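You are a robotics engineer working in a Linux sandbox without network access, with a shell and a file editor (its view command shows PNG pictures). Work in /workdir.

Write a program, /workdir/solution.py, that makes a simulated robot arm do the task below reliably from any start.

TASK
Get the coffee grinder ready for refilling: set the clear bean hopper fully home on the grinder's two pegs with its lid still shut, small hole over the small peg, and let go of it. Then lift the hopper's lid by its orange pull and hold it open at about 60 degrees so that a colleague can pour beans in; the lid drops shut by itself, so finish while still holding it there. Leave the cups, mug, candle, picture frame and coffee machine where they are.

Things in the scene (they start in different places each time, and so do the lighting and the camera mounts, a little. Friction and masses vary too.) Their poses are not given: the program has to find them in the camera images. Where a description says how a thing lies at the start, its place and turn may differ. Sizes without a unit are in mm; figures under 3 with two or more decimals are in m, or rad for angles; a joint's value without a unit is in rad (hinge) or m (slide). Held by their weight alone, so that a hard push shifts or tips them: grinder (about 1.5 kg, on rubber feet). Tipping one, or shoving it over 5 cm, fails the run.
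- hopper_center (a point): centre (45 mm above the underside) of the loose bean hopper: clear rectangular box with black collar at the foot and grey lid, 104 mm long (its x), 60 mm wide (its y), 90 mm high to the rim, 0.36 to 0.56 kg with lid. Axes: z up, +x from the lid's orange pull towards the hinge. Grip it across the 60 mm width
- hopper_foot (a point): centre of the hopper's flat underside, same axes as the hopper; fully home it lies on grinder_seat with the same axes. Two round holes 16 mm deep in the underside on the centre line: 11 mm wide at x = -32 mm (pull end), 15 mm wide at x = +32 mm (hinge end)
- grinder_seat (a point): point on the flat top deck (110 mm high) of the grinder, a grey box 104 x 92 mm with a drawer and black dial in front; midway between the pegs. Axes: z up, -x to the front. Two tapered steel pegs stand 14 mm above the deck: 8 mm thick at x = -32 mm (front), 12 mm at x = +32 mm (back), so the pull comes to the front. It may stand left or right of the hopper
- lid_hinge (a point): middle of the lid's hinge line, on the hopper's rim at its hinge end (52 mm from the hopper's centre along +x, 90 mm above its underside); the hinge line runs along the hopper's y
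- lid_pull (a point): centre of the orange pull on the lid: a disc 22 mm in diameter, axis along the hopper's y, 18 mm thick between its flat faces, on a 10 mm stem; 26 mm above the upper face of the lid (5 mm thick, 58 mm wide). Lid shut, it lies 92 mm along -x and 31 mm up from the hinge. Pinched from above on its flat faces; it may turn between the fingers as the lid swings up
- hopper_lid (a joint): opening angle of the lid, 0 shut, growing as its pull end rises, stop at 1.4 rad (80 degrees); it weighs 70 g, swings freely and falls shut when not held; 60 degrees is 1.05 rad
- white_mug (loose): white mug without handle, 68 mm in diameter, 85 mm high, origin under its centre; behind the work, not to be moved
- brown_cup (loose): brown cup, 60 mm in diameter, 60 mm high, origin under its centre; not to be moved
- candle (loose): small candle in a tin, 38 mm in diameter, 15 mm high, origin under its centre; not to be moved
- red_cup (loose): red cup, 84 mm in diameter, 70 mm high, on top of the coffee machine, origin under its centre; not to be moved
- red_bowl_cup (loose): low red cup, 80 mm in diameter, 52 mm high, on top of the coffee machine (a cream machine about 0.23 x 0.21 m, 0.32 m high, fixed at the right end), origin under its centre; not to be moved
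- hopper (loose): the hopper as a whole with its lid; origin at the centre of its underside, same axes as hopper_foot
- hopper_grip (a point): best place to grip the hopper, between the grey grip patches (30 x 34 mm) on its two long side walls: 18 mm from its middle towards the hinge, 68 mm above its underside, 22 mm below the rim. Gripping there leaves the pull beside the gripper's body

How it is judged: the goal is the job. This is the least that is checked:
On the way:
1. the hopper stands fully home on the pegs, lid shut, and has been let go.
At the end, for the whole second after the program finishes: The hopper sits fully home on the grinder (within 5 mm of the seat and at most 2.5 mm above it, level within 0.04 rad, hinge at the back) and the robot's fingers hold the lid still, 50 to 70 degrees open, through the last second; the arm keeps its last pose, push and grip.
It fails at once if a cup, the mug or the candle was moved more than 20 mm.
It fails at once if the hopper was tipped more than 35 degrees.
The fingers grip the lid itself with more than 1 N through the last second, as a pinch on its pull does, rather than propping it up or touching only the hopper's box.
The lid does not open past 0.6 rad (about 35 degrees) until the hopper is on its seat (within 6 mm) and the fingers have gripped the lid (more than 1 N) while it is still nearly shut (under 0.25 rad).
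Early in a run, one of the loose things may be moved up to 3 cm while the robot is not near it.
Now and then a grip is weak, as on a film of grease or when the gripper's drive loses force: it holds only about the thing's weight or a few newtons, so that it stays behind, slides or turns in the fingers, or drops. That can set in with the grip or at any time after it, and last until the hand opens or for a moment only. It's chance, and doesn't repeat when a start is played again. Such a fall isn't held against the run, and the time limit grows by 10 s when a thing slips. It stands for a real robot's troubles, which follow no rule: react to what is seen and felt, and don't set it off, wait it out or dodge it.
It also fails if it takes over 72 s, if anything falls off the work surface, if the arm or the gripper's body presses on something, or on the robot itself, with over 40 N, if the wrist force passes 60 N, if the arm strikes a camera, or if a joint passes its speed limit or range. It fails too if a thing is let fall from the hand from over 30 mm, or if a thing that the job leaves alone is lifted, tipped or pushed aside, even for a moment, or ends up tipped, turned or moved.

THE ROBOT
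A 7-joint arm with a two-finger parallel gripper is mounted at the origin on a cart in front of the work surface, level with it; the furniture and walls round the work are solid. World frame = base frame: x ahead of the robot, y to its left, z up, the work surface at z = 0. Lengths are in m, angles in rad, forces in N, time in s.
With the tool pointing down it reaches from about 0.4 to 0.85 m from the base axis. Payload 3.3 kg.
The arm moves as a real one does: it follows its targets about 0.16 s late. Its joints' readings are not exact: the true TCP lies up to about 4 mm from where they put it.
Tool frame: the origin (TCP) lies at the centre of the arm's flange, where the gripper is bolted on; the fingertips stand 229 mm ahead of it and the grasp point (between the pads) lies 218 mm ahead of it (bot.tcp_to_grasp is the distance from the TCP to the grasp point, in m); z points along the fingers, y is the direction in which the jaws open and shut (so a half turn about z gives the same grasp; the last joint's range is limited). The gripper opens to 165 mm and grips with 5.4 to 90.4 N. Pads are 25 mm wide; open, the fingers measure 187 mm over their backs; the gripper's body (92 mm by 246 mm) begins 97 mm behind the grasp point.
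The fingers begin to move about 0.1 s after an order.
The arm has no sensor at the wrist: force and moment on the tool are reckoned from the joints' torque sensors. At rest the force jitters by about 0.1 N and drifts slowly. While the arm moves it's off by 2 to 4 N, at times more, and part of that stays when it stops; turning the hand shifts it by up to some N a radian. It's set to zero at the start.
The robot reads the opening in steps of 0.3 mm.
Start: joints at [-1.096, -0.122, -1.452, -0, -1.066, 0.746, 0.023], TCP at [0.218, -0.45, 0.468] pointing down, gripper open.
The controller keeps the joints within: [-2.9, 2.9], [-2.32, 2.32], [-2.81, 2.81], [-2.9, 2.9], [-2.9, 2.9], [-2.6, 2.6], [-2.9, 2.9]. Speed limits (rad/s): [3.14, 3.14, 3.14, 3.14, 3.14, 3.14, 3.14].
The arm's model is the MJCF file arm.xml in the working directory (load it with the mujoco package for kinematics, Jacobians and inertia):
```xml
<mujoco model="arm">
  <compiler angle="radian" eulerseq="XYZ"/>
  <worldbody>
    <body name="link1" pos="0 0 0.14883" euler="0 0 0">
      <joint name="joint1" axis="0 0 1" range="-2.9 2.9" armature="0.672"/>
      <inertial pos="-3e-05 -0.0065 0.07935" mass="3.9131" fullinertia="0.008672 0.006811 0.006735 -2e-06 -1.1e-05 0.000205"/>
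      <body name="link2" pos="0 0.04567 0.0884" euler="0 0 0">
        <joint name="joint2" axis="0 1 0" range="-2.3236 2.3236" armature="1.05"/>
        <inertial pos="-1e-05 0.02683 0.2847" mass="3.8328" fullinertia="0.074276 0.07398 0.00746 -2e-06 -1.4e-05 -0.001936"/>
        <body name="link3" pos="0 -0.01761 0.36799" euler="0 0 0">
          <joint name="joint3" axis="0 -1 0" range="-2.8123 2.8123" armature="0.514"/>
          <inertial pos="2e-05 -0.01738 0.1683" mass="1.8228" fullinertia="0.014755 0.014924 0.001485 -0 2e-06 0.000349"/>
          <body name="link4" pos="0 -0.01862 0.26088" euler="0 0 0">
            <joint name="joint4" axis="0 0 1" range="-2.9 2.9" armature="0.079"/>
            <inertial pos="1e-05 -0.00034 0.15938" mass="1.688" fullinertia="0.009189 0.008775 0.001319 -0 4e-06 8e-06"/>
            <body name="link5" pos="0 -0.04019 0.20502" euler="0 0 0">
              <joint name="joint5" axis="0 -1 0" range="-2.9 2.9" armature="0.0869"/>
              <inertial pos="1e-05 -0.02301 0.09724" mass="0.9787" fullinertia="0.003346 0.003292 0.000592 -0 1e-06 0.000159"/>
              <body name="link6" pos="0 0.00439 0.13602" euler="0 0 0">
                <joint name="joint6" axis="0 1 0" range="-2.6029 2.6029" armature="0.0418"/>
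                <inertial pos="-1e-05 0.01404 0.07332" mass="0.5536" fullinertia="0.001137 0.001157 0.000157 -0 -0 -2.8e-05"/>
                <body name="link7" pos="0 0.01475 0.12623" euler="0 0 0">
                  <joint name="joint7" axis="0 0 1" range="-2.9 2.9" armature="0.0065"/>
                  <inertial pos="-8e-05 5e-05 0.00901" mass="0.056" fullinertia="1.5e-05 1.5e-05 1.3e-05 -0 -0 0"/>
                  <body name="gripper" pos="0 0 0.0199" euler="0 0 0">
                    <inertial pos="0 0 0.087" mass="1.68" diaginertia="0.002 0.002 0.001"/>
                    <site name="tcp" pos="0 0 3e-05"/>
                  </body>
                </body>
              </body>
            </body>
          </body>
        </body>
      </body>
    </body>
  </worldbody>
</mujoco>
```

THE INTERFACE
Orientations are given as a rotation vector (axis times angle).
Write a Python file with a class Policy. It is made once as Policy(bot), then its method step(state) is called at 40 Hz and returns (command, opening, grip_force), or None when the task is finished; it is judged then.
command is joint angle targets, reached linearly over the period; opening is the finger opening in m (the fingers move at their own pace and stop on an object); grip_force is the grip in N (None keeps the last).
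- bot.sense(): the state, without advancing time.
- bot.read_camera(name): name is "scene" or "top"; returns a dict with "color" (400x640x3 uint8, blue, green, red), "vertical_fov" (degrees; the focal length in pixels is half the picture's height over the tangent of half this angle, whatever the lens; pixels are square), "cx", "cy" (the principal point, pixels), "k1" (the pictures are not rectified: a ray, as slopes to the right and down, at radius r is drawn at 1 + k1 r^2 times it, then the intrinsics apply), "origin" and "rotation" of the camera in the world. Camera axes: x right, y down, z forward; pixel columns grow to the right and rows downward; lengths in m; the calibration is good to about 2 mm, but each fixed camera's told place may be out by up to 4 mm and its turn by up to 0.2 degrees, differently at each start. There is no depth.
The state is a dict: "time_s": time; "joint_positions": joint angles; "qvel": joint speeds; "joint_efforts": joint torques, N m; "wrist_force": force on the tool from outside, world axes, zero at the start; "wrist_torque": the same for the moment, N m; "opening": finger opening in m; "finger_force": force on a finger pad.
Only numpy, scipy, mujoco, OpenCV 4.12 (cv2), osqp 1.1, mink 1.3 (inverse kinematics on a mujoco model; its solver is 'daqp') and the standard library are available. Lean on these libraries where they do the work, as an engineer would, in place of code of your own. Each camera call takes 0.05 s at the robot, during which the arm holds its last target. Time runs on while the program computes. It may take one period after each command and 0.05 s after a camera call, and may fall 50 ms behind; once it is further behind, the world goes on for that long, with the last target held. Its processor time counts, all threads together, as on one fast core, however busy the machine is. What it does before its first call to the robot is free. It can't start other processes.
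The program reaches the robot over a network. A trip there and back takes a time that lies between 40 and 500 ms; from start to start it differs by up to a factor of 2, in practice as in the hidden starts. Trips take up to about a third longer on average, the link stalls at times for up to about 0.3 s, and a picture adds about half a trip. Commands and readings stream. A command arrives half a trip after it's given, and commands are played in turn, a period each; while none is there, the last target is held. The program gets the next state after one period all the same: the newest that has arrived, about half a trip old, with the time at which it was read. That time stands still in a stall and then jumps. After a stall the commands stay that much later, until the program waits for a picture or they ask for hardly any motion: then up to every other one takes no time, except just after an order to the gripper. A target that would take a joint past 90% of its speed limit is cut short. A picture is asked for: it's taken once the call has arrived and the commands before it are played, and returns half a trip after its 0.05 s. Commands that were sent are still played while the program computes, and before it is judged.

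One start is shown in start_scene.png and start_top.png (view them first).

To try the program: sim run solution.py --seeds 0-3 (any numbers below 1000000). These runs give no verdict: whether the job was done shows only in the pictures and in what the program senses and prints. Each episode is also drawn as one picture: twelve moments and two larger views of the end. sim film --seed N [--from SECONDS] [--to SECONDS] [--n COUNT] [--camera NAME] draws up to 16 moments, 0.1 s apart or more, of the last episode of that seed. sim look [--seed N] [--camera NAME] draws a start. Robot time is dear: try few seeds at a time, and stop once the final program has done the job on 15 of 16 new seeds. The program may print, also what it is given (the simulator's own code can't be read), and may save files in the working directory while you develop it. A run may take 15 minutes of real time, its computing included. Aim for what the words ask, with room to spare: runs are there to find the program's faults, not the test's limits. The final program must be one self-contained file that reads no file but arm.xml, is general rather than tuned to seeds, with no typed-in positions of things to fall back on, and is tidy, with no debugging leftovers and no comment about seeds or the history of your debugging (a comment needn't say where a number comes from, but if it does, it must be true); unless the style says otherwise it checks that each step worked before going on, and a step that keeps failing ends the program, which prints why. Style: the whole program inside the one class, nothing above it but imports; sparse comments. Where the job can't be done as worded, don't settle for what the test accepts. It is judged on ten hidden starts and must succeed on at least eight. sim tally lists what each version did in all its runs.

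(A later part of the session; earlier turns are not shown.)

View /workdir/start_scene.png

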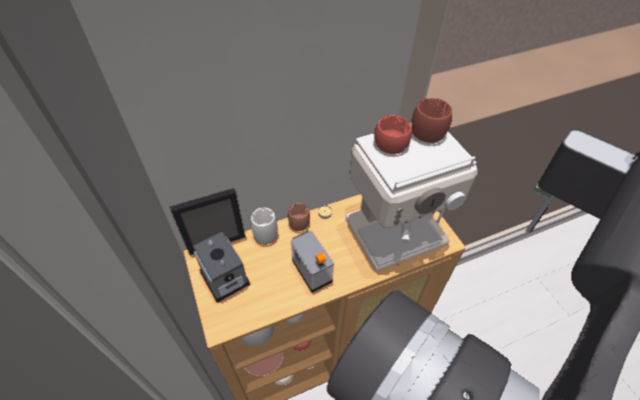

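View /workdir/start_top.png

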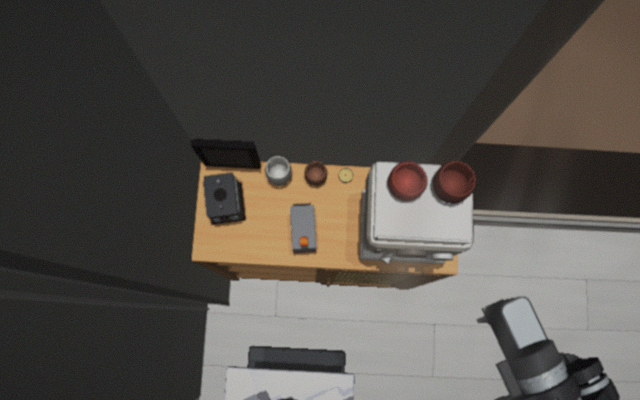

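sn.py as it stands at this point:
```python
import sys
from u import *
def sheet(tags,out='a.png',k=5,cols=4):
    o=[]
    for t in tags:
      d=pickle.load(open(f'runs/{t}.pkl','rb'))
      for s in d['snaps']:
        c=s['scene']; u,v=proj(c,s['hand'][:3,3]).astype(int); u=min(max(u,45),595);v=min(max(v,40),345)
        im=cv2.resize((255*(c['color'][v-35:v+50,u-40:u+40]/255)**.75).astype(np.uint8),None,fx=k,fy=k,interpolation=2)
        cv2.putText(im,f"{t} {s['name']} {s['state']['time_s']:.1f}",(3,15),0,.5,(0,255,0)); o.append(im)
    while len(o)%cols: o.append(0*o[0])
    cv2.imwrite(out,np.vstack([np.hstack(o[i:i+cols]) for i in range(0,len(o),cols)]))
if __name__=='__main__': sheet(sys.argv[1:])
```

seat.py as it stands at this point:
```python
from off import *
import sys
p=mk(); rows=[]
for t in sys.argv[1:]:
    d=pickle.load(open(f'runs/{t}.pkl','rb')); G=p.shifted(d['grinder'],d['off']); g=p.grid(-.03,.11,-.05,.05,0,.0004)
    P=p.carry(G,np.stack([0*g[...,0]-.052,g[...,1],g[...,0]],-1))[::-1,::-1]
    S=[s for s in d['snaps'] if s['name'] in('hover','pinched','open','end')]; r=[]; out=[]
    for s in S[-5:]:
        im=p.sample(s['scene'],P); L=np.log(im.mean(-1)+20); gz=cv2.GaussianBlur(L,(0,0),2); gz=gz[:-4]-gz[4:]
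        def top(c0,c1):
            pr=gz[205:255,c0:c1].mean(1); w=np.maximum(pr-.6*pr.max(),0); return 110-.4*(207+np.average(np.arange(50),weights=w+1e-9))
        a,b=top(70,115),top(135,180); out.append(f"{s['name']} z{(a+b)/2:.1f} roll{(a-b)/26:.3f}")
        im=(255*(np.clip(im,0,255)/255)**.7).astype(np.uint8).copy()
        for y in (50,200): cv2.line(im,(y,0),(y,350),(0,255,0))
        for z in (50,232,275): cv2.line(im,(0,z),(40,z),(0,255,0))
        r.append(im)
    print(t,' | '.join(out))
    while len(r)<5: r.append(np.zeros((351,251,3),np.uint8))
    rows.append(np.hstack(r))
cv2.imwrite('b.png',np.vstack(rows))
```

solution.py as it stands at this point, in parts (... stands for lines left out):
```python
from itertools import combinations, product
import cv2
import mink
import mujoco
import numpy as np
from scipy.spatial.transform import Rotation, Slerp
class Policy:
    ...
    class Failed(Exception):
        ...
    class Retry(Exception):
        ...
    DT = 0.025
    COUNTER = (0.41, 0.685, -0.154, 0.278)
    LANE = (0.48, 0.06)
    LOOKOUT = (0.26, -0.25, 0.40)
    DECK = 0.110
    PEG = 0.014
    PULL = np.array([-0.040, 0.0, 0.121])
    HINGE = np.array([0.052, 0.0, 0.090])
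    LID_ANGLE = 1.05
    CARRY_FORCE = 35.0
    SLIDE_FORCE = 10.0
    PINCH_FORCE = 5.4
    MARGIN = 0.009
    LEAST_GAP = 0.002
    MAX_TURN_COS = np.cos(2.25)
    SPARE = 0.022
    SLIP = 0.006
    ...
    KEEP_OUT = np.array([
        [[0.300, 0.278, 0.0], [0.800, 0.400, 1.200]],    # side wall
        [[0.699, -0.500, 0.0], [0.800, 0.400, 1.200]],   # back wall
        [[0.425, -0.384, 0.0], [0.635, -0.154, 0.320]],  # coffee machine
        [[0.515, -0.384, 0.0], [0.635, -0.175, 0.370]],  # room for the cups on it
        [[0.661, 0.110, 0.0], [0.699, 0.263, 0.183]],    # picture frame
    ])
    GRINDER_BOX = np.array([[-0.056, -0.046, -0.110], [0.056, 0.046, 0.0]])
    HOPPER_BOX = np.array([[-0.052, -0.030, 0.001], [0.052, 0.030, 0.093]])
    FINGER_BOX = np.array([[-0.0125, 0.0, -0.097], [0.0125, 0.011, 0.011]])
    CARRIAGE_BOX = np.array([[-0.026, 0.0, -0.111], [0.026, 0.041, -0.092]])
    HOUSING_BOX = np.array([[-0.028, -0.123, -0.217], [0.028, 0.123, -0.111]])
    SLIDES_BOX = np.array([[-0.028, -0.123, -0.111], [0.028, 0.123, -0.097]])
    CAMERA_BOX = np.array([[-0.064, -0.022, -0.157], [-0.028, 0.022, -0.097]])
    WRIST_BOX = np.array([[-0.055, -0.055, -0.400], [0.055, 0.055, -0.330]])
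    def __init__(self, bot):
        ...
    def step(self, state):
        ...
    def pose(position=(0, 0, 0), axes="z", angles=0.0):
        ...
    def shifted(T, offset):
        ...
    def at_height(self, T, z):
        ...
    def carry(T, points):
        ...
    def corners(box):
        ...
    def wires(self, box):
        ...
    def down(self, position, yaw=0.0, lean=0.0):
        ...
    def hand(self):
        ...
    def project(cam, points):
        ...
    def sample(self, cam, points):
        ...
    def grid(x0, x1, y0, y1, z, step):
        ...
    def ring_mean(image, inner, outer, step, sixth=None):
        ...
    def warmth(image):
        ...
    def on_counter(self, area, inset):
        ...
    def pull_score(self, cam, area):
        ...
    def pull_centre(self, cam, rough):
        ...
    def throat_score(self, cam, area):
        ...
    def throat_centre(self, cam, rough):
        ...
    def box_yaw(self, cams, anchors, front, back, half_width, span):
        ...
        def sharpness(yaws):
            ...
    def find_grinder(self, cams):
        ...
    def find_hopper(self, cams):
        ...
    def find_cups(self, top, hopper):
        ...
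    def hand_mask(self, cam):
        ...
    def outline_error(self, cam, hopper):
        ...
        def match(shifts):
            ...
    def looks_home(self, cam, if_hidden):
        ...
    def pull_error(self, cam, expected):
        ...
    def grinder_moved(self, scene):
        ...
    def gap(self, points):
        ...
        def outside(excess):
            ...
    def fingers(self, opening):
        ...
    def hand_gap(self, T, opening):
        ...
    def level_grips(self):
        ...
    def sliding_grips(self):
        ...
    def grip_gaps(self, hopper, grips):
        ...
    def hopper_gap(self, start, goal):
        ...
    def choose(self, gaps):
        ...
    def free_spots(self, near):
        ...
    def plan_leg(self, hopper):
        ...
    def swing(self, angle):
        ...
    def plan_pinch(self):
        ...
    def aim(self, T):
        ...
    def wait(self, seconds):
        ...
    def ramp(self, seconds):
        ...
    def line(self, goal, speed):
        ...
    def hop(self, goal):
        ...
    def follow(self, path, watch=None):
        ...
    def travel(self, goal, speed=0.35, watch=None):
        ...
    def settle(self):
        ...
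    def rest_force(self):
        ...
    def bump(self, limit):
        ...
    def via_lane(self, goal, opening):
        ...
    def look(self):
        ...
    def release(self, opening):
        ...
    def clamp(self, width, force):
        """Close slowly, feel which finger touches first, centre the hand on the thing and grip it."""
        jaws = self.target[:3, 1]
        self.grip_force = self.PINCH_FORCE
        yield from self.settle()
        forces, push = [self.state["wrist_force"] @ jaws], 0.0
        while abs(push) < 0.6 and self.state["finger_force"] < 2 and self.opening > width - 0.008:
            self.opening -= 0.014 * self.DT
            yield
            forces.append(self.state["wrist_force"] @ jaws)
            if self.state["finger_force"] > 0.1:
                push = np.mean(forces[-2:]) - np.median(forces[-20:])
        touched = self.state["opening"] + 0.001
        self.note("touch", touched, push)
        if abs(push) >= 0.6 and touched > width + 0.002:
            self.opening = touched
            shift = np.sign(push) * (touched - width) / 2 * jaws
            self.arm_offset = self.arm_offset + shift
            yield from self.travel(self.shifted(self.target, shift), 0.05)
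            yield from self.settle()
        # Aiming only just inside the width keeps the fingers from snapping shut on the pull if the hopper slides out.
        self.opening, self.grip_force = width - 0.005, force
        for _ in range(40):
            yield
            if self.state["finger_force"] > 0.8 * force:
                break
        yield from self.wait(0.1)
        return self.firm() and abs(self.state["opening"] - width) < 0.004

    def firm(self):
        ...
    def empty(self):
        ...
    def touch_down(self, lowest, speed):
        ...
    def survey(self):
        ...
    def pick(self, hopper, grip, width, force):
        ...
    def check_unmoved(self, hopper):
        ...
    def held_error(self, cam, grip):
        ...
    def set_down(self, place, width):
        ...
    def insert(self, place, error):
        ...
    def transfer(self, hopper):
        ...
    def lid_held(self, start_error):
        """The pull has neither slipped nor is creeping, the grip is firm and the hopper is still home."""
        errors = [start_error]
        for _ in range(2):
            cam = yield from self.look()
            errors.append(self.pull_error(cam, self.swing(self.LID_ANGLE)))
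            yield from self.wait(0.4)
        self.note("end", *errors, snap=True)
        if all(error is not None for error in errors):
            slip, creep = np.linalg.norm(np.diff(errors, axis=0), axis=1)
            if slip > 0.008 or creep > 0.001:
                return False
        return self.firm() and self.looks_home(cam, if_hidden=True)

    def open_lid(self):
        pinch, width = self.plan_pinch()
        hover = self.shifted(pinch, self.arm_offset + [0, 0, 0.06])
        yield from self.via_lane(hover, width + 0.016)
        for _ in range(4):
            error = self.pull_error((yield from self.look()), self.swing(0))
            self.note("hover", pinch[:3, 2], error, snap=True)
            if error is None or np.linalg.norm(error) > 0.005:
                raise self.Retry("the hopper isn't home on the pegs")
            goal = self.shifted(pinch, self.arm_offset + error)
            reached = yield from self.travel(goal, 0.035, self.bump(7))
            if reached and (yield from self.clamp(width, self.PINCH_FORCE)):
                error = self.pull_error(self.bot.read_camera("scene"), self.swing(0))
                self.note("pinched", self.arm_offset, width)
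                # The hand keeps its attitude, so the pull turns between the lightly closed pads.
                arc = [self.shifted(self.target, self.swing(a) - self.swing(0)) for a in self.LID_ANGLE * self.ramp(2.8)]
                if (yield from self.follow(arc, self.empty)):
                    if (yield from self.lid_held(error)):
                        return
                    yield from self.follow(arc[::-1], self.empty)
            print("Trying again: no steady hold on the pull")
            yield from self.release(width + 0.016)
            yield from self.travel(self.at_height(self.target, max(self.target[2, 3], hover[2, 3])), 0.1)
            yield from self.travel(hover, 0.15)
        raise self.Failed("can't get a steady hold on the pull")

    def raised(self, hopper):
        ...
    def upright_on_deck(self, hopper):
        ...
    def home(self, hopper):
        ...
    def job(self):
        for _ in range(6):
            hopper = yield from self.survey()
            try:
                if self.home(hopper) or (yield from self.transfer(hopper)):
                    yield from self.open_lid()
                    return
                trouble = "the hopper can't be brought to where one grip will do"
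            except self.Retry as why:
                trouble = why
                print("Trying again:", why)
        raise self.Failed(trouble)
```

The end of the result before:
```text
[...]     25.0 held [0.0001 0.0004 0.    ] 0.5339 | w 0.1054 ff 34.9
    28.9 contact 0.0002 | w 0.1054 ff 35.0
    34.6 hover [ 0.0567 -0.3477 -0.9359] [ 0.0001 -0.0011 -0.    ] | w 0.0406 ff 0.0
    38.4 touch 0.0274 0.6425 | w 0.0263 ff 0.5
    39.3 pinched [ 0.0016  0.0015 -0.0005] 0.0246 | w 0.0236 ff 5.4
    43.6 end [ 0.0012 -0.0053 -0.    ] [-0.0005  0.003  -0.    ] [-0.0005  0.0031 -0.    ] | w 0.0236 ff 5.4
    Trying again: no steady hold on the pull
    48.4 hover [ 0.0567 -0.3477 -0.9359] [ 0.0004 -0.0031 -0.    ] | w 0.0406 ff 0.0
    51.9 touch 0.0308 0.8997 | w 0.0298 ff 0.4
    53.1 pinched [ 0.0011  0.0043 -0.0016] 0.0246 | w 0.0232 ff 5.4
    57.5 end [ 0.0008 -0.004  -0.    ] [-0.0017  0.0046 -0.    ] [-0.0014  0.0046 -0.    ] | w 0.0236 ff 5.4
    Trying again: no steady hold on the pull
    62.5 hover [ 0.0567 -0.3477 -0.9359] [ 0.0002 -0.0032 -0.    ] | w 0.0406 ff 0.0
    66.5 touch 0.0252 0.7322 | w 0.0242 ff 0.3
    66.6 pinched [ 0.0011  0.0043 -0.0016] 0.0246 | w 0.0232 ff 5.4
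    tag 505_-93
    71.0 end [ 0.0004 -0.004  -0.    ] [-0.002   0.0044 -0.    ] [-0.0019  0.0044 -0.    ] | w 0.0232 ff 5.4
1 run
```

```bash
cd /workdir; python - <<'E'
from sn import *
sheet(['505_-93','471_-77'],cols=4,k=5)
E
python seat.py 505_-93
```

View /workdir/a.png

View /workdir/b.png

```text
505_-93 hover z15.6 roll-0.020 | end z16.6 roll0.058 | hover z15.5 roll-0.019 | end z16.7 roll0.062 | hover z14.8 roll0.007
```

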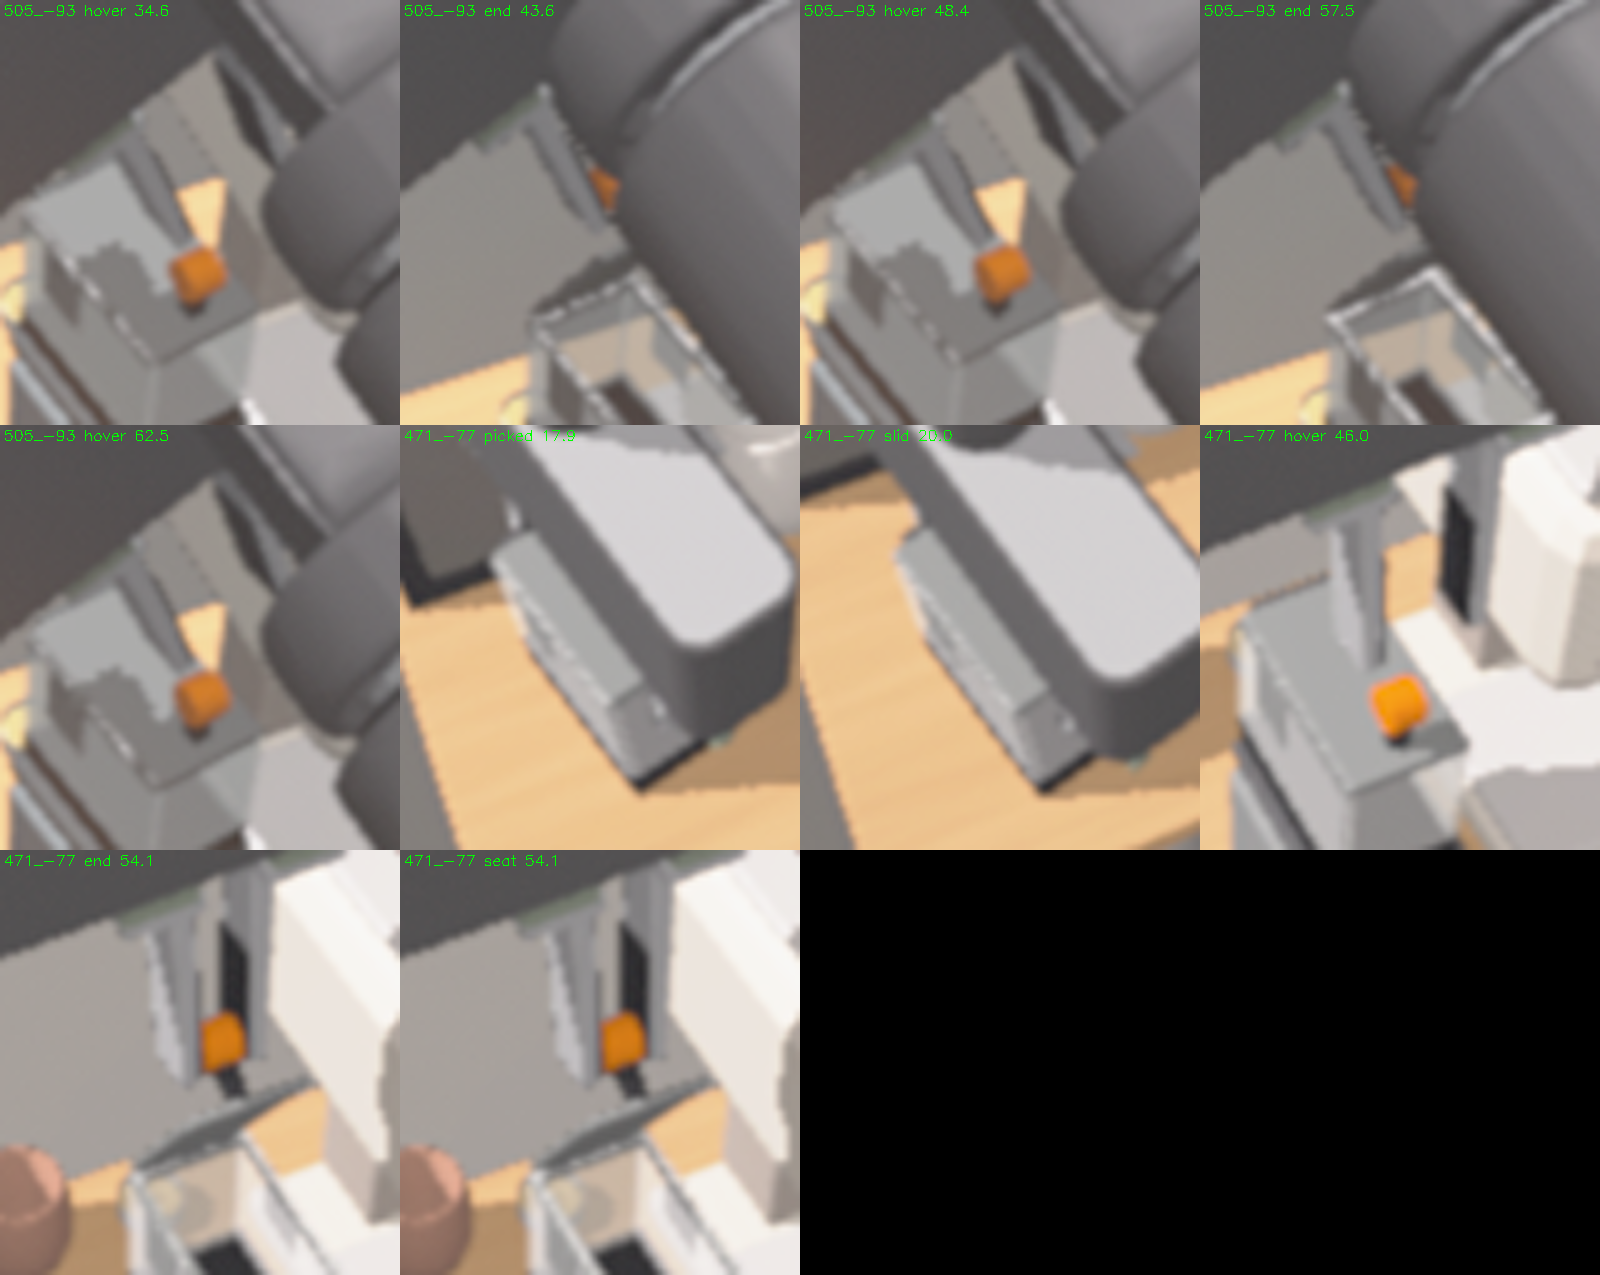

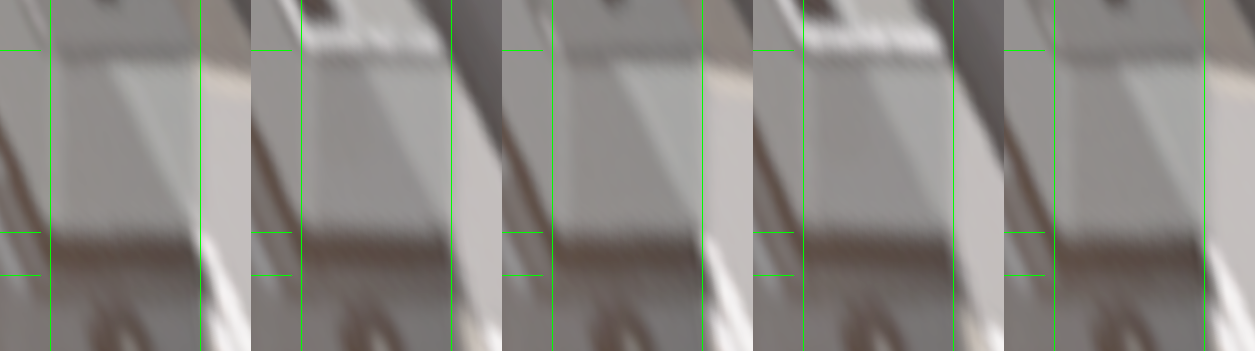

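```bash
cd /workdir; python - <<'E'
import re
s=open('solution.py').read()
def rep(a,b):
    global s
    assert a in s,a
    s=s.replace(a,b)
rep('''            slip, creep = np.linalg.norm(np.diff(errors, axis=0), axis=1)
''','''            slip, creep = np.abs(np.diff(errors, axis=0) @ self.grinder[:3, 0])
''')
rep("def open_lid(self):","def open_lid(self, surveyed):")
rep('''                raise self.Retry("the hopper isn't home on the pegs")
''','''                if not surveyed:
                    raise self.Retry("the hopper doesn't look home on the pegs")
                error = np.zeros(3)
''')
rep("yield from self.open_lid()","yield from self.open_lid(surveyed=self.home(hopper))\n                    print(\"The hopper is home and its lid is held open.\")")
rep("            shift = np.sign(push) * (touched - width) / 2 * jaws\n","            level = jaws * [1, 1, 0]\n            shift = np.sign(push) * (touched - width) / 2 * level / (level @ level)\n")
open('noted.py','w').write(s)
s=re.sub(r"\n *self\.note\(.*","",s); s=re.sub(r"\n *self\.last_score.*","",s)
open('solution.py','w').write(s)
E
cat solution.py
```

```text
from itertools import combinations, product

import cv2
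import mink
import mujoco
import numpy as np
from scipy.spatial.transform import Rotation, Slerp


class Policy:
    """Seats the bean hopper on the grinder, then holds its lid open by the pull.

    Poses are 4x4 matrices; a hand pose has its origin at the grasp point.
    """

    class Failed(Exception):
        """The job can't go on."""

    class Retry(Exception):
        """A step went wrong and the hand is empty again."""

    DT = 0.025
    COUNTER = (0.41, 0.685, -0.154, 0.278)
    LANE = (0.48, 0.06)
    LOOKOUT = (0.26, -0.25, 0.40)

    DECK = 0.110
    PEG = 0.014
    PULL = np.array([-0.040, 0.0, 0.121])
    HINGE = np.array([0.052, 0.0, 0.090])
    LID_ANGLE = 1.05

    CARRY_FORCE = 35.0
    SLIDE_FORCE = 10.0
    PINCH_FORCE = 5.4
    MARGIN = 0.009
    LEAST_GAP = 0.002
    MAX_TURN_COS = np.cos(2.25)
    SPARE = 0.022
    SLIP = 0.006

    # Boxes as (low corner, high corner). The built-in surroundings, which the hand keeps out of:
    KEEP_OUT = np.array([
        [[0.300, 0.278, 0.0], [0.800, 0.400, 1.200]],    # side wall
        [[0.699, -0.500, 0.0], [0.800, 0.400, 1.200]],   # back wall
        [[0.425, -0.384, 0.0], [0.635, -0.154, 0.320]],  # coffee machine
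        [[0.515, -0.384, 0.0], [0.635, -0.175, 0.370]],  # room for the cups on it
        [[0.661, 0.110, 0.0], [0.699, 0.263, 0.183]],    # picture frame
    ])
    GRINDER_BOX = np.array([[-0.056, -0.046, -0.110], [0.056, 0.046, 0.0]])
    HOPPER_BOX = np.array([[-0.052, -0.030, 0.001], [0.052, 0.030, 0.093]])
    FINGER_BOX = np.array([[-0.0125, 0.0, -0.097], [0.0125, 0.011, 0.011]])
    CARRIAGE_BOX = np.array([[-0.026, 0.0, -0.111], [0.026, 0.041, -0.092]])
    HOUSING_BOX = np.array([[-0.028, -0.123, -0.217], [0.028, 0.123, -0.111]])
    SLIDES_BOX = np.array([[-0.028, -0.123, -0.111], [0.028, 0.123, -0.097]])
    CAMERA_BOX = np.array([[-0.064, -0.022, -0.157], [-0.028, 0.022, -0.097]])
    WRIST_BOX = np.array([[-0.055, -0.055, -0.400], [0.055, 0.055, -0.330]])

    def __init__(self, bot):
        self.bot = bot
        arm = mujoco.MjModel.from_xml_path("arm.xml")
        self.ik = mink.Configuration(arm)
        self.fk = mink.Configuration(arm)
        self.reach = mink.FrameTask("tcp", "site", 1.0, 0.5, lm_damping=1e-4)
        self.posture = mink.PostureTask(arm, 2e-3 * np.array([0, 1, 1, 1, 1, 1, 0]))
        self.limits = [mink.ConfigurationLimit(arm)]
        self.tool = self.pose([0, 0, bot.tcp_to_grasp])
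        self.state = bot.sense()
        self.ik.update(self.state["joint_positions"])
        self.posture.set_target(self.ik.q)
        self.target = self.hand()
        self.opening, self.grip_force = self.state["opening"], self.CARRY_FORCE
        self.grinder = None
        self.cups = []
        self.finger_wires = np.vstack([self.wires(self.FINGER_BOX), self.wires(self.CARRIAGE_BOX)])
        self.hand_wires = np.vstack([self.wires(box) for box in
                                     (self.HOUSING_BOX, self.SLIDES_BOX, self.CAMERA_BOX, self.WRIST_BOX)])
        self.scene_offset = np.zeros(3)
        self.arm_offset = np.zeros(3)
        self.outline_bias = np.zeros(3)
        self.script = self.job()

    def step(self, state):
        self.state = state
        try:
            next(self.script)
        except StopIteration:
            return None
        except self.Failed as why:
            print("Giving up:", why)
            return None
        return self.ik.q, self.opening, self.grip_force

    # Geometry

    @staticmethod
    def pose(position=(0, 0, 0), axes="z", angles=0.0):
        T = np.eye(4)
        T[:3, :3] = Rotation.from_euler(axes, angles).as_matrix()
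        T[:3, 3] = position
        return T

    @staticmethod
    def shifted(T, offset):
        T = T.copy()
        T[:3, 3] += offset
        return T

    def at_height(self, T, z):
        return self.shifted(T, [0, 0, z - T[2, 3]])

    @staticmethod
    def carry(T, points):
        return points @ T[:3, :3].T + T[:3, 3]

    @staticmethod
    def corners(box):
        return np.array(list(product(*box.T)))

    def wires(self, box):
        return np.vstack([np.linspace(a, b, int(np.linalg.norm(b - a) / 0.005) + 2)
                          for a, b in combinations(self.corners(box), 2) if np.count_nonzero(b - a) == 1])

    def down(self, position, yaw=0.0, lean=0.0):
        """Hand pointing down, turned by yaw, its wrist leaning to the right by lean."""
        return self.pose(position, "XZY", [lean, yaw, np.pi])

    def hand(self):
        self.fk.update(self.state["joint_positions"])
        return self.fk.get_transform_frame_to_world("tcp", "site").as_matrix() @ self.tool

    # Vision

    @staticmethod
    def project(cam, points):
        p = (points - cam["origin"]) @ Rotation.from_rotvec(cam["rotation"]).as_matrix()
        slope = p[..., :2] / p[..., 2:]
        slope = slope * (1 + cam["k1"] * (slope ** 2).sum(-1, keepdims=True))
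        focal = cam["color"].shape[0] / 2 / np.tan(np.radians(cam["vertical_fov"]) / 2)
        return slope * focal + [cam["cx"], cam["cy"]]

    def sample(self, cam, points):
        uv = self.project(cam, points).astype(np.float32).reshape(-1, points.shape[-2], 2)
        return cv2.remap(cam["color"], uv, None, cv2.INTER_CUBIC).astype(np.float32).reshape(points.shape)

    @staticmethod
    def grid(x0, x1, y0, y1, z, step):
        x, y = np.meshgrid(np.arange(x0, x1 + step / 2, step), np.arange(y0, y1 + step / 2, step), indexing="ij")
        return np.stack([x, y, np.full_like(x, z)], -1)

    @staticmethod
    def ring_mean(image, inner, outer, step, sixth=None):
        n = int(outer / step) + 1
        offsets = np.mgrid[-n:n + 1, -n:n + 1] * step
        r = np.hypot(*offsets)
        kernel = np.clip((outer - r) / step + 0.5, 0, 1) - np.clip((inner - r) / step + 0.5, 0, 1) * (inner > 0)
        if sixth is not None:
            kernel *= np.floor(np.arctan2(*offsets) * 3 / np.pi) % 6 == sixth
        return cv2.filter2D(image, -1, kernel / kernel.sum())

    @staticmethod
    def warmth(image):
        return (image[..., 2] - image[..., 0]) / (image[..., 2] + image[..., 0] + 10)

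    def on_counter(self, area, inset):
        low, high = np.reshape(self.COUNTER, (2, 2)).T
        return ((area[..., :2] > low + inset) & (area[..., :2] < high - inset)).all(-1)

    def pull_score(self, cam, area):
        image = self.sample(cam, area)
        warm = self.warmth(image) * (image[..., 1] > 0.25 * image[..., 2])
        return self.ring_mean(warm, 0, 0.008, 0.002) - self.ring_mean(warm, 0.015, 0.021, 0.002)

    def pull_centre(self, cam, rough):
        """Centre of the orange blob near rough, on the level plane through it; None if there is none."""
        area = rough + self.grid(-0.03, 0.03, -0.03, 0.03, 0, 0.002)
        score = self.pull_score(cam, area) * (np.linalg.norm(area - rough, axis=-1) < 0.02)
        if score.max() < 0.3:
            return None
        near = self.grid(-0.022, 0.022, -0.022, 0.022, 0, 0.0005)
        radius = np.linalg.norm(near, axis=-1)
        near += area.reshape(-1, 3)[score.argmax()]
        warm = self.warmth(cv2.GaussianBlur(self.sample(cam, near), (0, 0), 1.5))
        warm /= np.median(warm[radius < 0.006])
        core = cv2.dilate(((warm > 0.85) & (radius < 0.016)).astype(np.uint8), np.ones((13, 13)))
        return near[(core > 0) & (warm > 0.6)].mean(0)

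    def throat_score(self, cam, area):
        """The grinder's deck has a dark round throat midway between the pegs."""
        image = self.sample(cam, area)
        level = np.log(image.mean(-1) + 8)
        around = np.min([self.ring_mean(level, 0.018, 0.026, 0.002, i) for i in range(6)], 0)
        wood = self.ring_mean(np.clip(self.warmth(image) / 0.1 - 1.5, 0, 1), 0.018, 0.030, 0.002)
        return (around - self.ring_mean(level, 0, 0.012, 0.002) - 2 * wood) * self.on_counter(area, 0.04)

    def throat_centre(self, cam, rough):
        near = rough + self.grid(-0.03, 0.03, -0.03, 0.03, 0, 0.0005)
        radius = np.linalg.norm(near - rough, axis=-1)
        level = self.sample(cam, near).mean(-1)
        level = np.minimum(level, np.median(level[np.abs(radius - 0.023) < 0.004]))
        rim = self.ring_mean(level, 0.015, 0.019, 0.0005) - self.ring_mean(level, 0.011, 0.015, 0.0005)
        rim *= radius < 0.01
        return np.average(near, (0, 1), np.maximum(rim - 0.9 * rim.max(), 1e-12))

    def box_yaw(self, cams, anchors, front, back, half_width, span):
        """Turn about the anchor at which a level rectangle's four sides meet the sharpest edges."""
        side = self.grid(front + 0.006, back - 0.006, -0.006, 0.006, 0, 0.001)[::2]
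        end = self.grid(-0.006, 0.006, 0.006 - half_width, half_width - 0.006, 0, 0.001).swapaxes(0, 1)[::2]
        strips = [side + [0, half_width, 0], side - [0, half_width, 0], end + [front, 0, 0], end + [back, 0, 0]]

        def sharpness(yaws):
            turns = Rotation.from_euler("z", yaws[:, None]).as_matrix()
            total = 0
            for cam, anchor in zip(cams, anchors):
                for strip in strips:
                    image = np.sqrt(self.sample(cam, np.einsum("nij,abj->nabi", turns, strip) + anchor))
                    total += len(strip) * np.linalg.norm(np.diff(image.mean(1), axis=1), axis=(1, 2))
            return total

        yaws = np.arange(-span, span, 0.04)
        yaws = yaws[sharpness(yaws).argmax()] + np.linspace(-0.05, 0.05, 21)
        score = sharpness(yaws)
        return np.average(yaws, weights=np.maximum(score - np.median(score), 1e-6) ** 2)

    def find_grinder(self, cams):
        area = self.grid(*self.COUNTER, self.DECK, 0.002)
        score = sum(self.throat_score(cam, area) for cam in cams)
        if score.max() < 0.4:
            return False
        spots = [self.throat_centre(cam, area.reshape(-1, 3)[score.argmax()]) for cam in cams]
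        self.scene_offset = (spots[0] - spots[1]) / 2
        self.grinder = self.pose(np.mean(spots, 0), "z", self.box_yaw(cams, spots, -0.052, 0.052, 0.036, 0.75))
        return True

    def find_hopper(self, cams):
        """Pose of the upright hopper, on the counter or on the grinder; None if it isn't seen."""
        best, rough = 0.25, None
        for foot in (0.0, self.DECK + self.PEG / 2):
            area = self.grid(*self.COUNTER, foot + self.PULL[2], 0.002)
            score = np.minimum(self.pull_score(cams[0], area + self.scene_offset),
                               self.pull_score(cams[1], area - self.scene_offset))
            if score.max() > best:
                best, rough = score.max(), area.reshape(-1, 3)[score.argmax()]
        if rough is None:
            return None
        spots = [self.pull_centre(cam, rough) for cam in cams]
        if any(spot is None for spot in spots):
            return None
        if rough[2] > self.DECK + self.PULL[2]:
            rays = [(spot - cam["origin"]) / (spot - cam["origin"])[2] for cam, spot in zip(cams, spots)]
            parallax = rays[0] - rays[1]
            rise = (spots[1] - spots[0] + 2 * self.scene_offset) @ parallax / (parallax @ parallax)
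            spots = [spot + rise * ray for spot, ray in zip(spots, rays)]
        yaw = self.box_yaw(cams, [spot - [0, 0, 0.026] for spot in spots], -0.012, 0.092, 0.029, 1.5)
        return self.pose(np.mean(spots, 0), "z", yaw) @ self.pose(-self.PULL)

    def find_cups(self, top, hopper):
        """Against the wood the mug is greyer, the cup redder and the candle yellower."""
        self.cups = []
        for name, radius, height in (("mug", 0.034, 0.085), ("cup", 0.030, 0.060), ("candle", 0.019, 0.015)):
            area = self.grid(*np.add(self.COUNTER, [-0.03, 0.03, -0.03, 0.03]), height / 2, 0.002)
            b, g, r = np.moveaxis(cv2.GaussianBlur(np.sqrt(self.sample(top, area) + 1), (0, 0), 1.5), -1, 0)
            counter = self.on_counter(area, 0.015)
            warm, hue = (r - b) / (r + b), (r - g) / (np.abs(r - b) + 0.3)
            warm, hue = warm / np.median(warm[counter]), hue - np.median(hue[counter])
            if name == "mug":
                like = np.clip(1.6 - 2 * warm, 0, 1) * np.clip(g / np.median(g) - 0.5, 0, 0.6)
            else:
                like = np.clip(hue / 0.2 - 0.5 if name == "cup" else -hue / 0.15, 0, 1) * np.clip(3 * warm - 1, 0, 1)
            for thing, half in ((hopper, [0.056, 0.036]), (self.grinder, [0.056, 0.046])):
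                local = self.carry(np.linalg.inv(thing), area - [0.012, 0, 0])
                like[(np.abs(local[..., :2]) < half).all(-1)] = 0
            score = self.ring_mean(like, 0, radius, 0.002) - self.ring_mean(like, radius, radius + 0.008, 0.002)
            self.cups.append((area.reshape(-1, 3)[(score * counter).argmax(), :2], radius + 0.003, height))

    def hand_mask(self, cam):
        mask = np.zeros(cam["color"].shape[:2], np.uint8)
        finger = self.FINGER_BOX + [0, self.state["opening"] / 2, 0]
        for box in (finger, np.sort(finger * [1, -1, 1], 0), self.HOUSING_BOX, self.CAMERA_BOX):
            corners = self.corners(box + [[-0.004], [0.004]])
            pixels = self.project(cam, self.carry(self.target, corners) + self.scene_offset - self.arm_offset)
            cv2.fillConvexPoly(mask, cv2.convexHull(pixels.round().astype(np.int32)), 1)
        return mask

    def outline_error(self, cam, hopper):
        """Level offset of the hopper from the given pose, by its outline and black collar where the hand leaves them seen."""
        hopper = self.shifted(hopper, self.scene_offset)
        pixel = lambda points: self.project(cam, self.carry(hopper, np.array(points)))
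        hull = cv2.convexHull(pixel(self.corners(self.HOPPER_BOX)).astype(np.float32))[:, 0]
        edges = [(a, b, False) for a, b in zip(hull, np.roll(hull, 1, 0))]
        edges.append((*pixel([[-0.052, 0.03, 0.017], [-0.052, -0.03, 0.017]]), True))
        edges.append((*pixel([[-0.052, -0.03, 0.001], [-0.052, 0.03, 0.001]]), True))
        image = np.log(cam["color"].astype(np.float32) + 25)
        hidden = self.hand_mask(cam)

        def match(shifts):
            total, count = np.zeros(len(shifts)), 0
            for a, b, collar in edges:
                length = np.linalg.norm(b - a)
                normal = 0.8 * np.array([b[1] - a[1], a[0] - b[0]]) / length
                points = np.linspace(a, b, int(length) + 2)[1:-1]
                points = points[hidden[tuple(points[:, ::-1].round().astype(int).T)] == 0]
                if len(points):
                    outer, inner = (cv2.remap(image, (shifts[:, None] + points + n).astype(np.float32), None, cv2.INTER_CUBIC)
                                    for n in (normal, -normal))
                    step = outer - inner
                    contrast = 2 * step.mean(-1) if collar else np.linalg.norm(step, axis=-1) / np.sqrt(3)
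                    total, count = total + np.tanh(contrast / 0.6).sum(1), count + len(points)
            return total / max(count, 30)
< truncated lines 310-451 >
..., 1e-8, limits=self.limits), 1.0)

    def wait(self, seconds):
        for _ in range(round(seconds / self.DT)):
            yield

    def ramp(self, seconds):
        u = np.linspace(0, 1, int(seconds / self.DT) + 2)[1:]
        return u ** 3 * (10 - 15 * u + 6 * u ** 2)

    def line(self, goal, speed):
        start = self.target
        turns = Rotation.from_matrix([start[:3, :3], goal[:3, :3]])
        shift = goal[:3, 3] - start[:3, 3]
        seconds = 0.3 + max(np.linalg.norm(shift) / speed, (turns[0].inv() * turns[1]).magnitude() / 0.9)
        u = self.ramp(seconds)
        path = np.tile(np.eye(4), (len(u), 1, 1))
        path[:, :3, :3] = Slerp([0, 1], turns)(np.clip(u, 0, 1)).as_matrix()
        path[:, :3, 3] = start[:3, 3] + u[:, None] * shift
        return path

    def hop(self, goal):
        """Straight up to the goal's height and, as the rise ends, across to it."""
        rise = self.line(self.at_height(self.target, goal[2, 3]), 0.18)[:, 2, 3]
        across = self.line(self.at_height(goal, self.target[2, 3]), 0.2)
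        path = np.concatenate([np.tile(self.target, (round(0.7 * len(rise)), 1, 1)), across])
        path[:, 2, 3] = np.pad(rise, (0, len(path) - len(rise)), "edge")
        return path

    def follow(self, path, watch=None):
        """Play a path; False as soon as watch() reports trouble."""
        for T in path:
            self.aim(T)
            yield
            if watch and watch():
                return False
        return True

    def travel(self, goal, speed=0.35, watch=None):
        return (yield from self.follow(self.line(goal, speed), watch))

    def settle(self):
        for _ in range(40):
            yield
            if np.linalg.norm((self.hand() - self.target)[:3, 3]) < 0.0004 and np.abs(self.state["qvel"]).max() < 0.01:
                return

    def rest_force(self):
        yield from self.settle()
        readings = []
        for _ in range(5):
            yield
            readings.append(self.state["wrist_force"])
        return np.mean(readings, 0)

    def bump(self, limit):
        start = self.state["wrist_force"]
        return lambda: np.linalg.norm(self.state["wrist_force"] - start) > limit

    def via_lane(self, goal, opening):
        """Go by the middle of the counter, the one place where the hand has room to turn."""
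        lane = np.array([*self.LANE, 0.30])
        if self.target[0, 3] > self.COUNTER[0]:
            if self.target[2, 3] < 0.29:
                yield from self.travel(self.at_height(self.target, 0.29), 0.25)
            yield from self.travel(self.shifted(self.target, lane - self.target[:3, 3]))
        self.opening = opening
        if goal[0, 3] > self.COUNTER[0]:
            yield from self.travel(self.shifted(goal, lane - goal[:3, 3]))
        yield from self.travel(goal, 0.25)

    def look(self):
        yield from self.settle()
        return self.bot.read_camera("scene")

    def release(self, opening):
        self.opening = opening
        for _ in range(60):
            yield
            if self.state["opening"] > opening - 0.002:
                return
        raise self.Failed("the fingers don't open")

    def clamp(self, width, force):
        """Close slowly, feel which finger touches first, centre the hand on the thing and grip it."""
        jaws = self.target[:3, 1]
        self.grip_force = self.PINCH_FORCE
        yield from self.settle()
        forces, push = [self.state["wrist_force"] @ jaws], 0.0
        while abs(push) < 0.6 and self.state["finger_force"] < 2 and self.opening > width - 0.008:
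            self.opening -= 0.014 * self.DT
            yield
            forces.append(self.state["wrist_force"] @ jaws)
            if self.state["finger_force"] > 0.1:
                push = np.mean(forces[-2:]) - np.median(forces[-20:])
        touched = self.state["opening"] + 0.001
        if abs(push) >= 0.6 and touched > width + 0.002:
            self.opening = touched
            level = jaws * [1, 1, 0]
            shift = np.sign(push) * (touched - width) / 2 * level / (level @ level)
            self.arm_offset = self.arm_offset + shift
            yield from self.travel(self.shifted(self.target, shift), 0.05)
            yield from self.settle()
        # Aiming only just inside the width keeps the fingers from snapping shut on the pull if the hopper slides out.
        self.opening, self.grip_force = width - 0.005, force
        for _ in range(40):
            yield
            if self.state["finger_force"] > 0.8 * force:
                break
        yield from self.wait(0.1)
        return self.firm() and abs(self.state["opening"] - width) < 0.004

    def firm(self):
        return self.state["finger_force"] > 0.5 * self.grip_force

    def empty(self):
        return self.state["finger_force"] < 0.2

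    def touch_down(self, lowest, speed):
        """Lower the hand until its load rests on something; returns the hand's height there."""
        base = yield from self.rest_force()
        for _ in range(400):
            height = self.hand()[2, 3]
            force = self.state["wrist_force"] - base
            if force[2] > 8 or np.linalg.norm(force[:2]) > 10 or height < lowest or self.empty():
                break
            # The target never runs far ahead of the arm, which bounds the push when the link stalls.
            if height - self.target[2, 3] < 0.3 * speed:
                self.aim(self.shifted(self.target, [0, 0, -speed * self.DT]))
            yield
        self.aim(self.at_height(self.target, height))
        return height

    # The job

    def survey(self):
        """Move out of both cameras' way and return the hopper's pose; also locates the grinder and the cups."""
        yield from self.via_lane(self.down(self.LOOKOUT, -0.8), 0.1)
        for _ in range(3):
            cams = [self.bot.read_camera(name) for name in ("scene", "top")]
            hopper = None if self.grinder is None else self.find_hopper(cams)
            if (hopper is None or not self.raised(hopper)) and self.find_grinder(cams):
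                hopper = self.find_hopper(cams)
            if hopper is not None and (not self.raised(hopper) or self.upright_on_deck(hopper)):
                self.find_cups(cams[1], hopper)
                return hopper
            yield from self.wait(0.3)
        raise self.Failed("can't see the grinder" if self.grinder is None else "can't see the hopper standing upright")

    def pick(self, hopper, grip, width, force):
        goal = self.shifted(hopper @ grip, self.arm_offset)
        tips = self.carry(goal, self.fingers(width + self.SPARE))[:, 2].min() - hopper[2, 3]
        above_pull, above_lid = (self.shifted(goal, [0, 0, z - tips]) for z in (0.149, 0.107))
        self.outline_bias = np.zeros(3)
        yield from self.via_lane(above_pull, width + self.SPARE)
        if not self.raised(hopper):
            yield from self.check_unmoved(hopper)
        yield from self.travel(above_lid, 0.1)
        if not self.raised(hopper):
            self.outline_bias = yield from self.check_unmoved(hopper)
        if not (yield from self.travel(goal, 0.035, self.bump(7))):
            raise self.Retry("the hand met something on its way to the hopper")
        if not (yield from self.clamp(width, force)):
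            yield from self.release(width + self.SPARE)
            raise self.Retry("no firm grip on the hopper")

    def check_unmoved(self, hopper):
        """Returns the small error with which the outline shows the unmoved hopper."""
        cam = yield from self.look()
        error = self.outline_error(cam, hopper)
        if error is not None and np.linalg.norm(error) > 0.004:
            raise self.Retry("the hopper has moved")
        if self.grinder_moved(cam):
            raise self.Retry("the grinder has moved")
        return np.zeros(3) if error is None else error

    def held_error(self, cam, grip):
        """Where the camera sees the carried hopper, against where the hand should have it."""
        error = self.outline_error(cam, self.shifted(self.target @ np.linalg.inv(grip), -self.arm_offset))
        return np.zeros(3) if error is None else error

    def set_down(self, place, width):
        """Stand the hopper at place, allowing for it to hang low in the fingers, and let go."""
        if not self.empty() and np.linalg.norm((place - self.target)[:2, 3]) > 0.005:
            yield from self.travel(self.at_height(place, self.target[2, 3]), 0.2, self.empty)
        if not self.empty() and self.target[2, 3] > place[2, 3] + 0.04:
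            yield from self.travel(self.shifted(place, [0, 0, 0.04]), 0.2, self.empty)
        if not self.empty():
            yield from self.touch_down(place[2, 3] - 0.004, 0.016)
        yield from self.release(width + self.SPARE)

    def insert(self, place, error):
        """Lower the hopper over the pegs, trying around the place if it lands on their tips; False if it won't go."""
        # A large error means that the hopper hangs low or askew in the fingers rather than off to one side.
        size = np.linalg.norm(error)
        ring = [0.006 * np.array([np.cos(a), np.sin(a), 0]) - error for a in np.pi / 3 * np.array([0, 3, 1, 4, 2, 5])]
        offsets = [-error] + ring
        if size > 0.003:
            offsets.insert(1, np.zeros(3))
        if size > 0.008:
            offsets = [np.zeros(3)]
        for offset in offsets:
            yield from self.travel(self.at_height(self.shifted(place, offset), self.target[2, 3]), 0.05)
            short = (yield from self.touch_down(place[2, 3] - 0.004, 0.011)) - place[2, 3]
            if short < 0.009 or self.empty():
                return True
            if size > 0.003 and self.looks_home((yield from self.look()), if_hidden=False):
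                return True
            yield from self.travel(self.at_height(self.target, place[2, 3] + max(short, self.PEG) + 0.003), 0.05)
        return False

    def transfer(self, hopper):
        """Move the hopper one leg; True if that left it on the pegs."""
        how, grip, width, goal = self.plan_leg(hopper)
        yield from self.pick(hopper, grip, width, self.SLIDE_FORCE if how == "slide" else self.CARRY_FORCE)
        origin, place = self.target, self.shifted(goal @ grip, self.arm_offset)
        if how == "slide":
            yield from self.travel(place, 0.06, self.bump(12))
            yield from self.settle()
            yield from self.release(width + self.SPARE)
            return False
        low = how == "regrip" and not self.raised(hopper) and self.hopper_gap(hopper, goal) > 0.012
        above = self.at_height(place, grip[2, 3] + (0.02 if low else self.DECK + self.PEG + 0.016))

        # Check the grip just off the ground, where a slip does no harm.
        yield from self.travel(self.shifted(origin, [0, 0, 0.018]), 0.06)
        cam = yield from self.look()
        trouble = "the grip on the hopper is slipping"
        if not self.raised(hopper) and self.grinder_moved(cam):
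            trouble = "the grinder has moved"
        elif self.firm() and (self.raised(hopper) or np.linalg.norm(self.held_error(cam, grip)) < self.SLIP):
            if (yield from self.follow(self.hop(above), self.empty)):
                if how == "regrip":
                    yield from self.set_down(place, width)
                    return False
                if (yield from self.insert(place, self.held_error((yield from self.look()), grip))):
                    yield from self.release(width + self.SPARE)
                    return True
                trouble = "the hopper doesn't go over the pegs"
                yield from self.travel(self.at_height(self.target, max(above[2, 3], self.target[2, 3] + 0.012)), 0.1)
        yield from self.set_down(origin, width)
        raise self.Retry(trouble)

    def lid_held(self, start_error):
        """The pull has neither slipped nor is creeping, the grip is firm and the hopper is still home."""
        errors = [start_error]
        for _ in range(2):
            cam = yield from self.look()
            errors.append(self.pull_error(cam, self.swing(self.LID_ANGLE)))
            yield from self.wait(0.4)
        if all(error is not None for error in errors):
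            slip, creep = np.abs(np.diff(errors, axis=0) @ self.grinder[:3, 0])
            if slip > 0.008 or creep > 0.001:
                return False
        return self.firm() and self.looks_home(cam, if_hidden=True)

    def open_lid(self, surveyed):
        pinch, width = self.plan_pinch()
        hover = self.shifted(pinch, self.arm_offset + [0, 0, 0.06])
        yield from self.via_lane(hover, width + 0.016)
        for _ in range(4):
            error = self.pull_error((yield from self.look()), self.swing(0))
            if error is None or np.linalg.norm(error) > 0.005:
                if not surveyed:
                    raise self.Retry("the hopper doesn't look home on the pegs")
                error = np.zeros(3)
            goal = self.shifted(pinch, self.arm_offset + error)
            reached = yield from self.travel(goal, 0.035, self.bump(7))
            if reached and (yield from self.clamp(width, self.PINCH_FORCE)):
                error = self.pull_error(self.bot.read_camera("scene"), self.swing(0))
                # The hand keeps its attitude, so the pull turns between the lightly closed pads.
                arc = [self.shifted(self.target, self.swing(a) - self.swing(0)) for a in self.LID_ANGLE * self.ramp(2.8)]
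                if (yield from self.follow(arc, self.empty)):
                    if (yield from self.lid_held(error)):
                        return
                    yield from self.follow(arc[::-1], self.empty)
            print("Trying again: no steady hold on the pull")
            yield from self.release(width + 0.016)
            yield from self.travel(self.at_height(self.target, max(self.target[2, 3], hover[2, 3])), 0.1)
            yield from self.travel(hover, 0.15)
        raise self.Failed("can't get a steady hold on the pull")

    def raised(self, hopper):
        return hopper[2, 3] > self.DECK / 2

    def upright_on_deck(self, hopper):
        local = np.linalg.inv(self.grinder) @ hopper
        return np.linalg.norm(local[:2, 3]) < 0.02 and local[2, 3] > -0.004 and abs(local[1, 0]) < 0.3

    def home(self, hopper):
        return np.linalg.norm((hopper - self.grinder)[:3, 3]) < 0.005

    def job(self):
        for _ in range(6):
            hopper = yield from self.survey()
            try:
                if self.home(hopper) or (yield from self.transfer(hopper)):
                    yield from self.open_lid(surveyed=self.home(hopper))
                    print("The hopper is home and its lid is held open.")
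                    return
                trouble = "the hopper can't be brought to where one grip will do"
            except self.Retry as why:
                trouble = why
                print("Trying again:", why)
        raise self.Failed(trouble)
```

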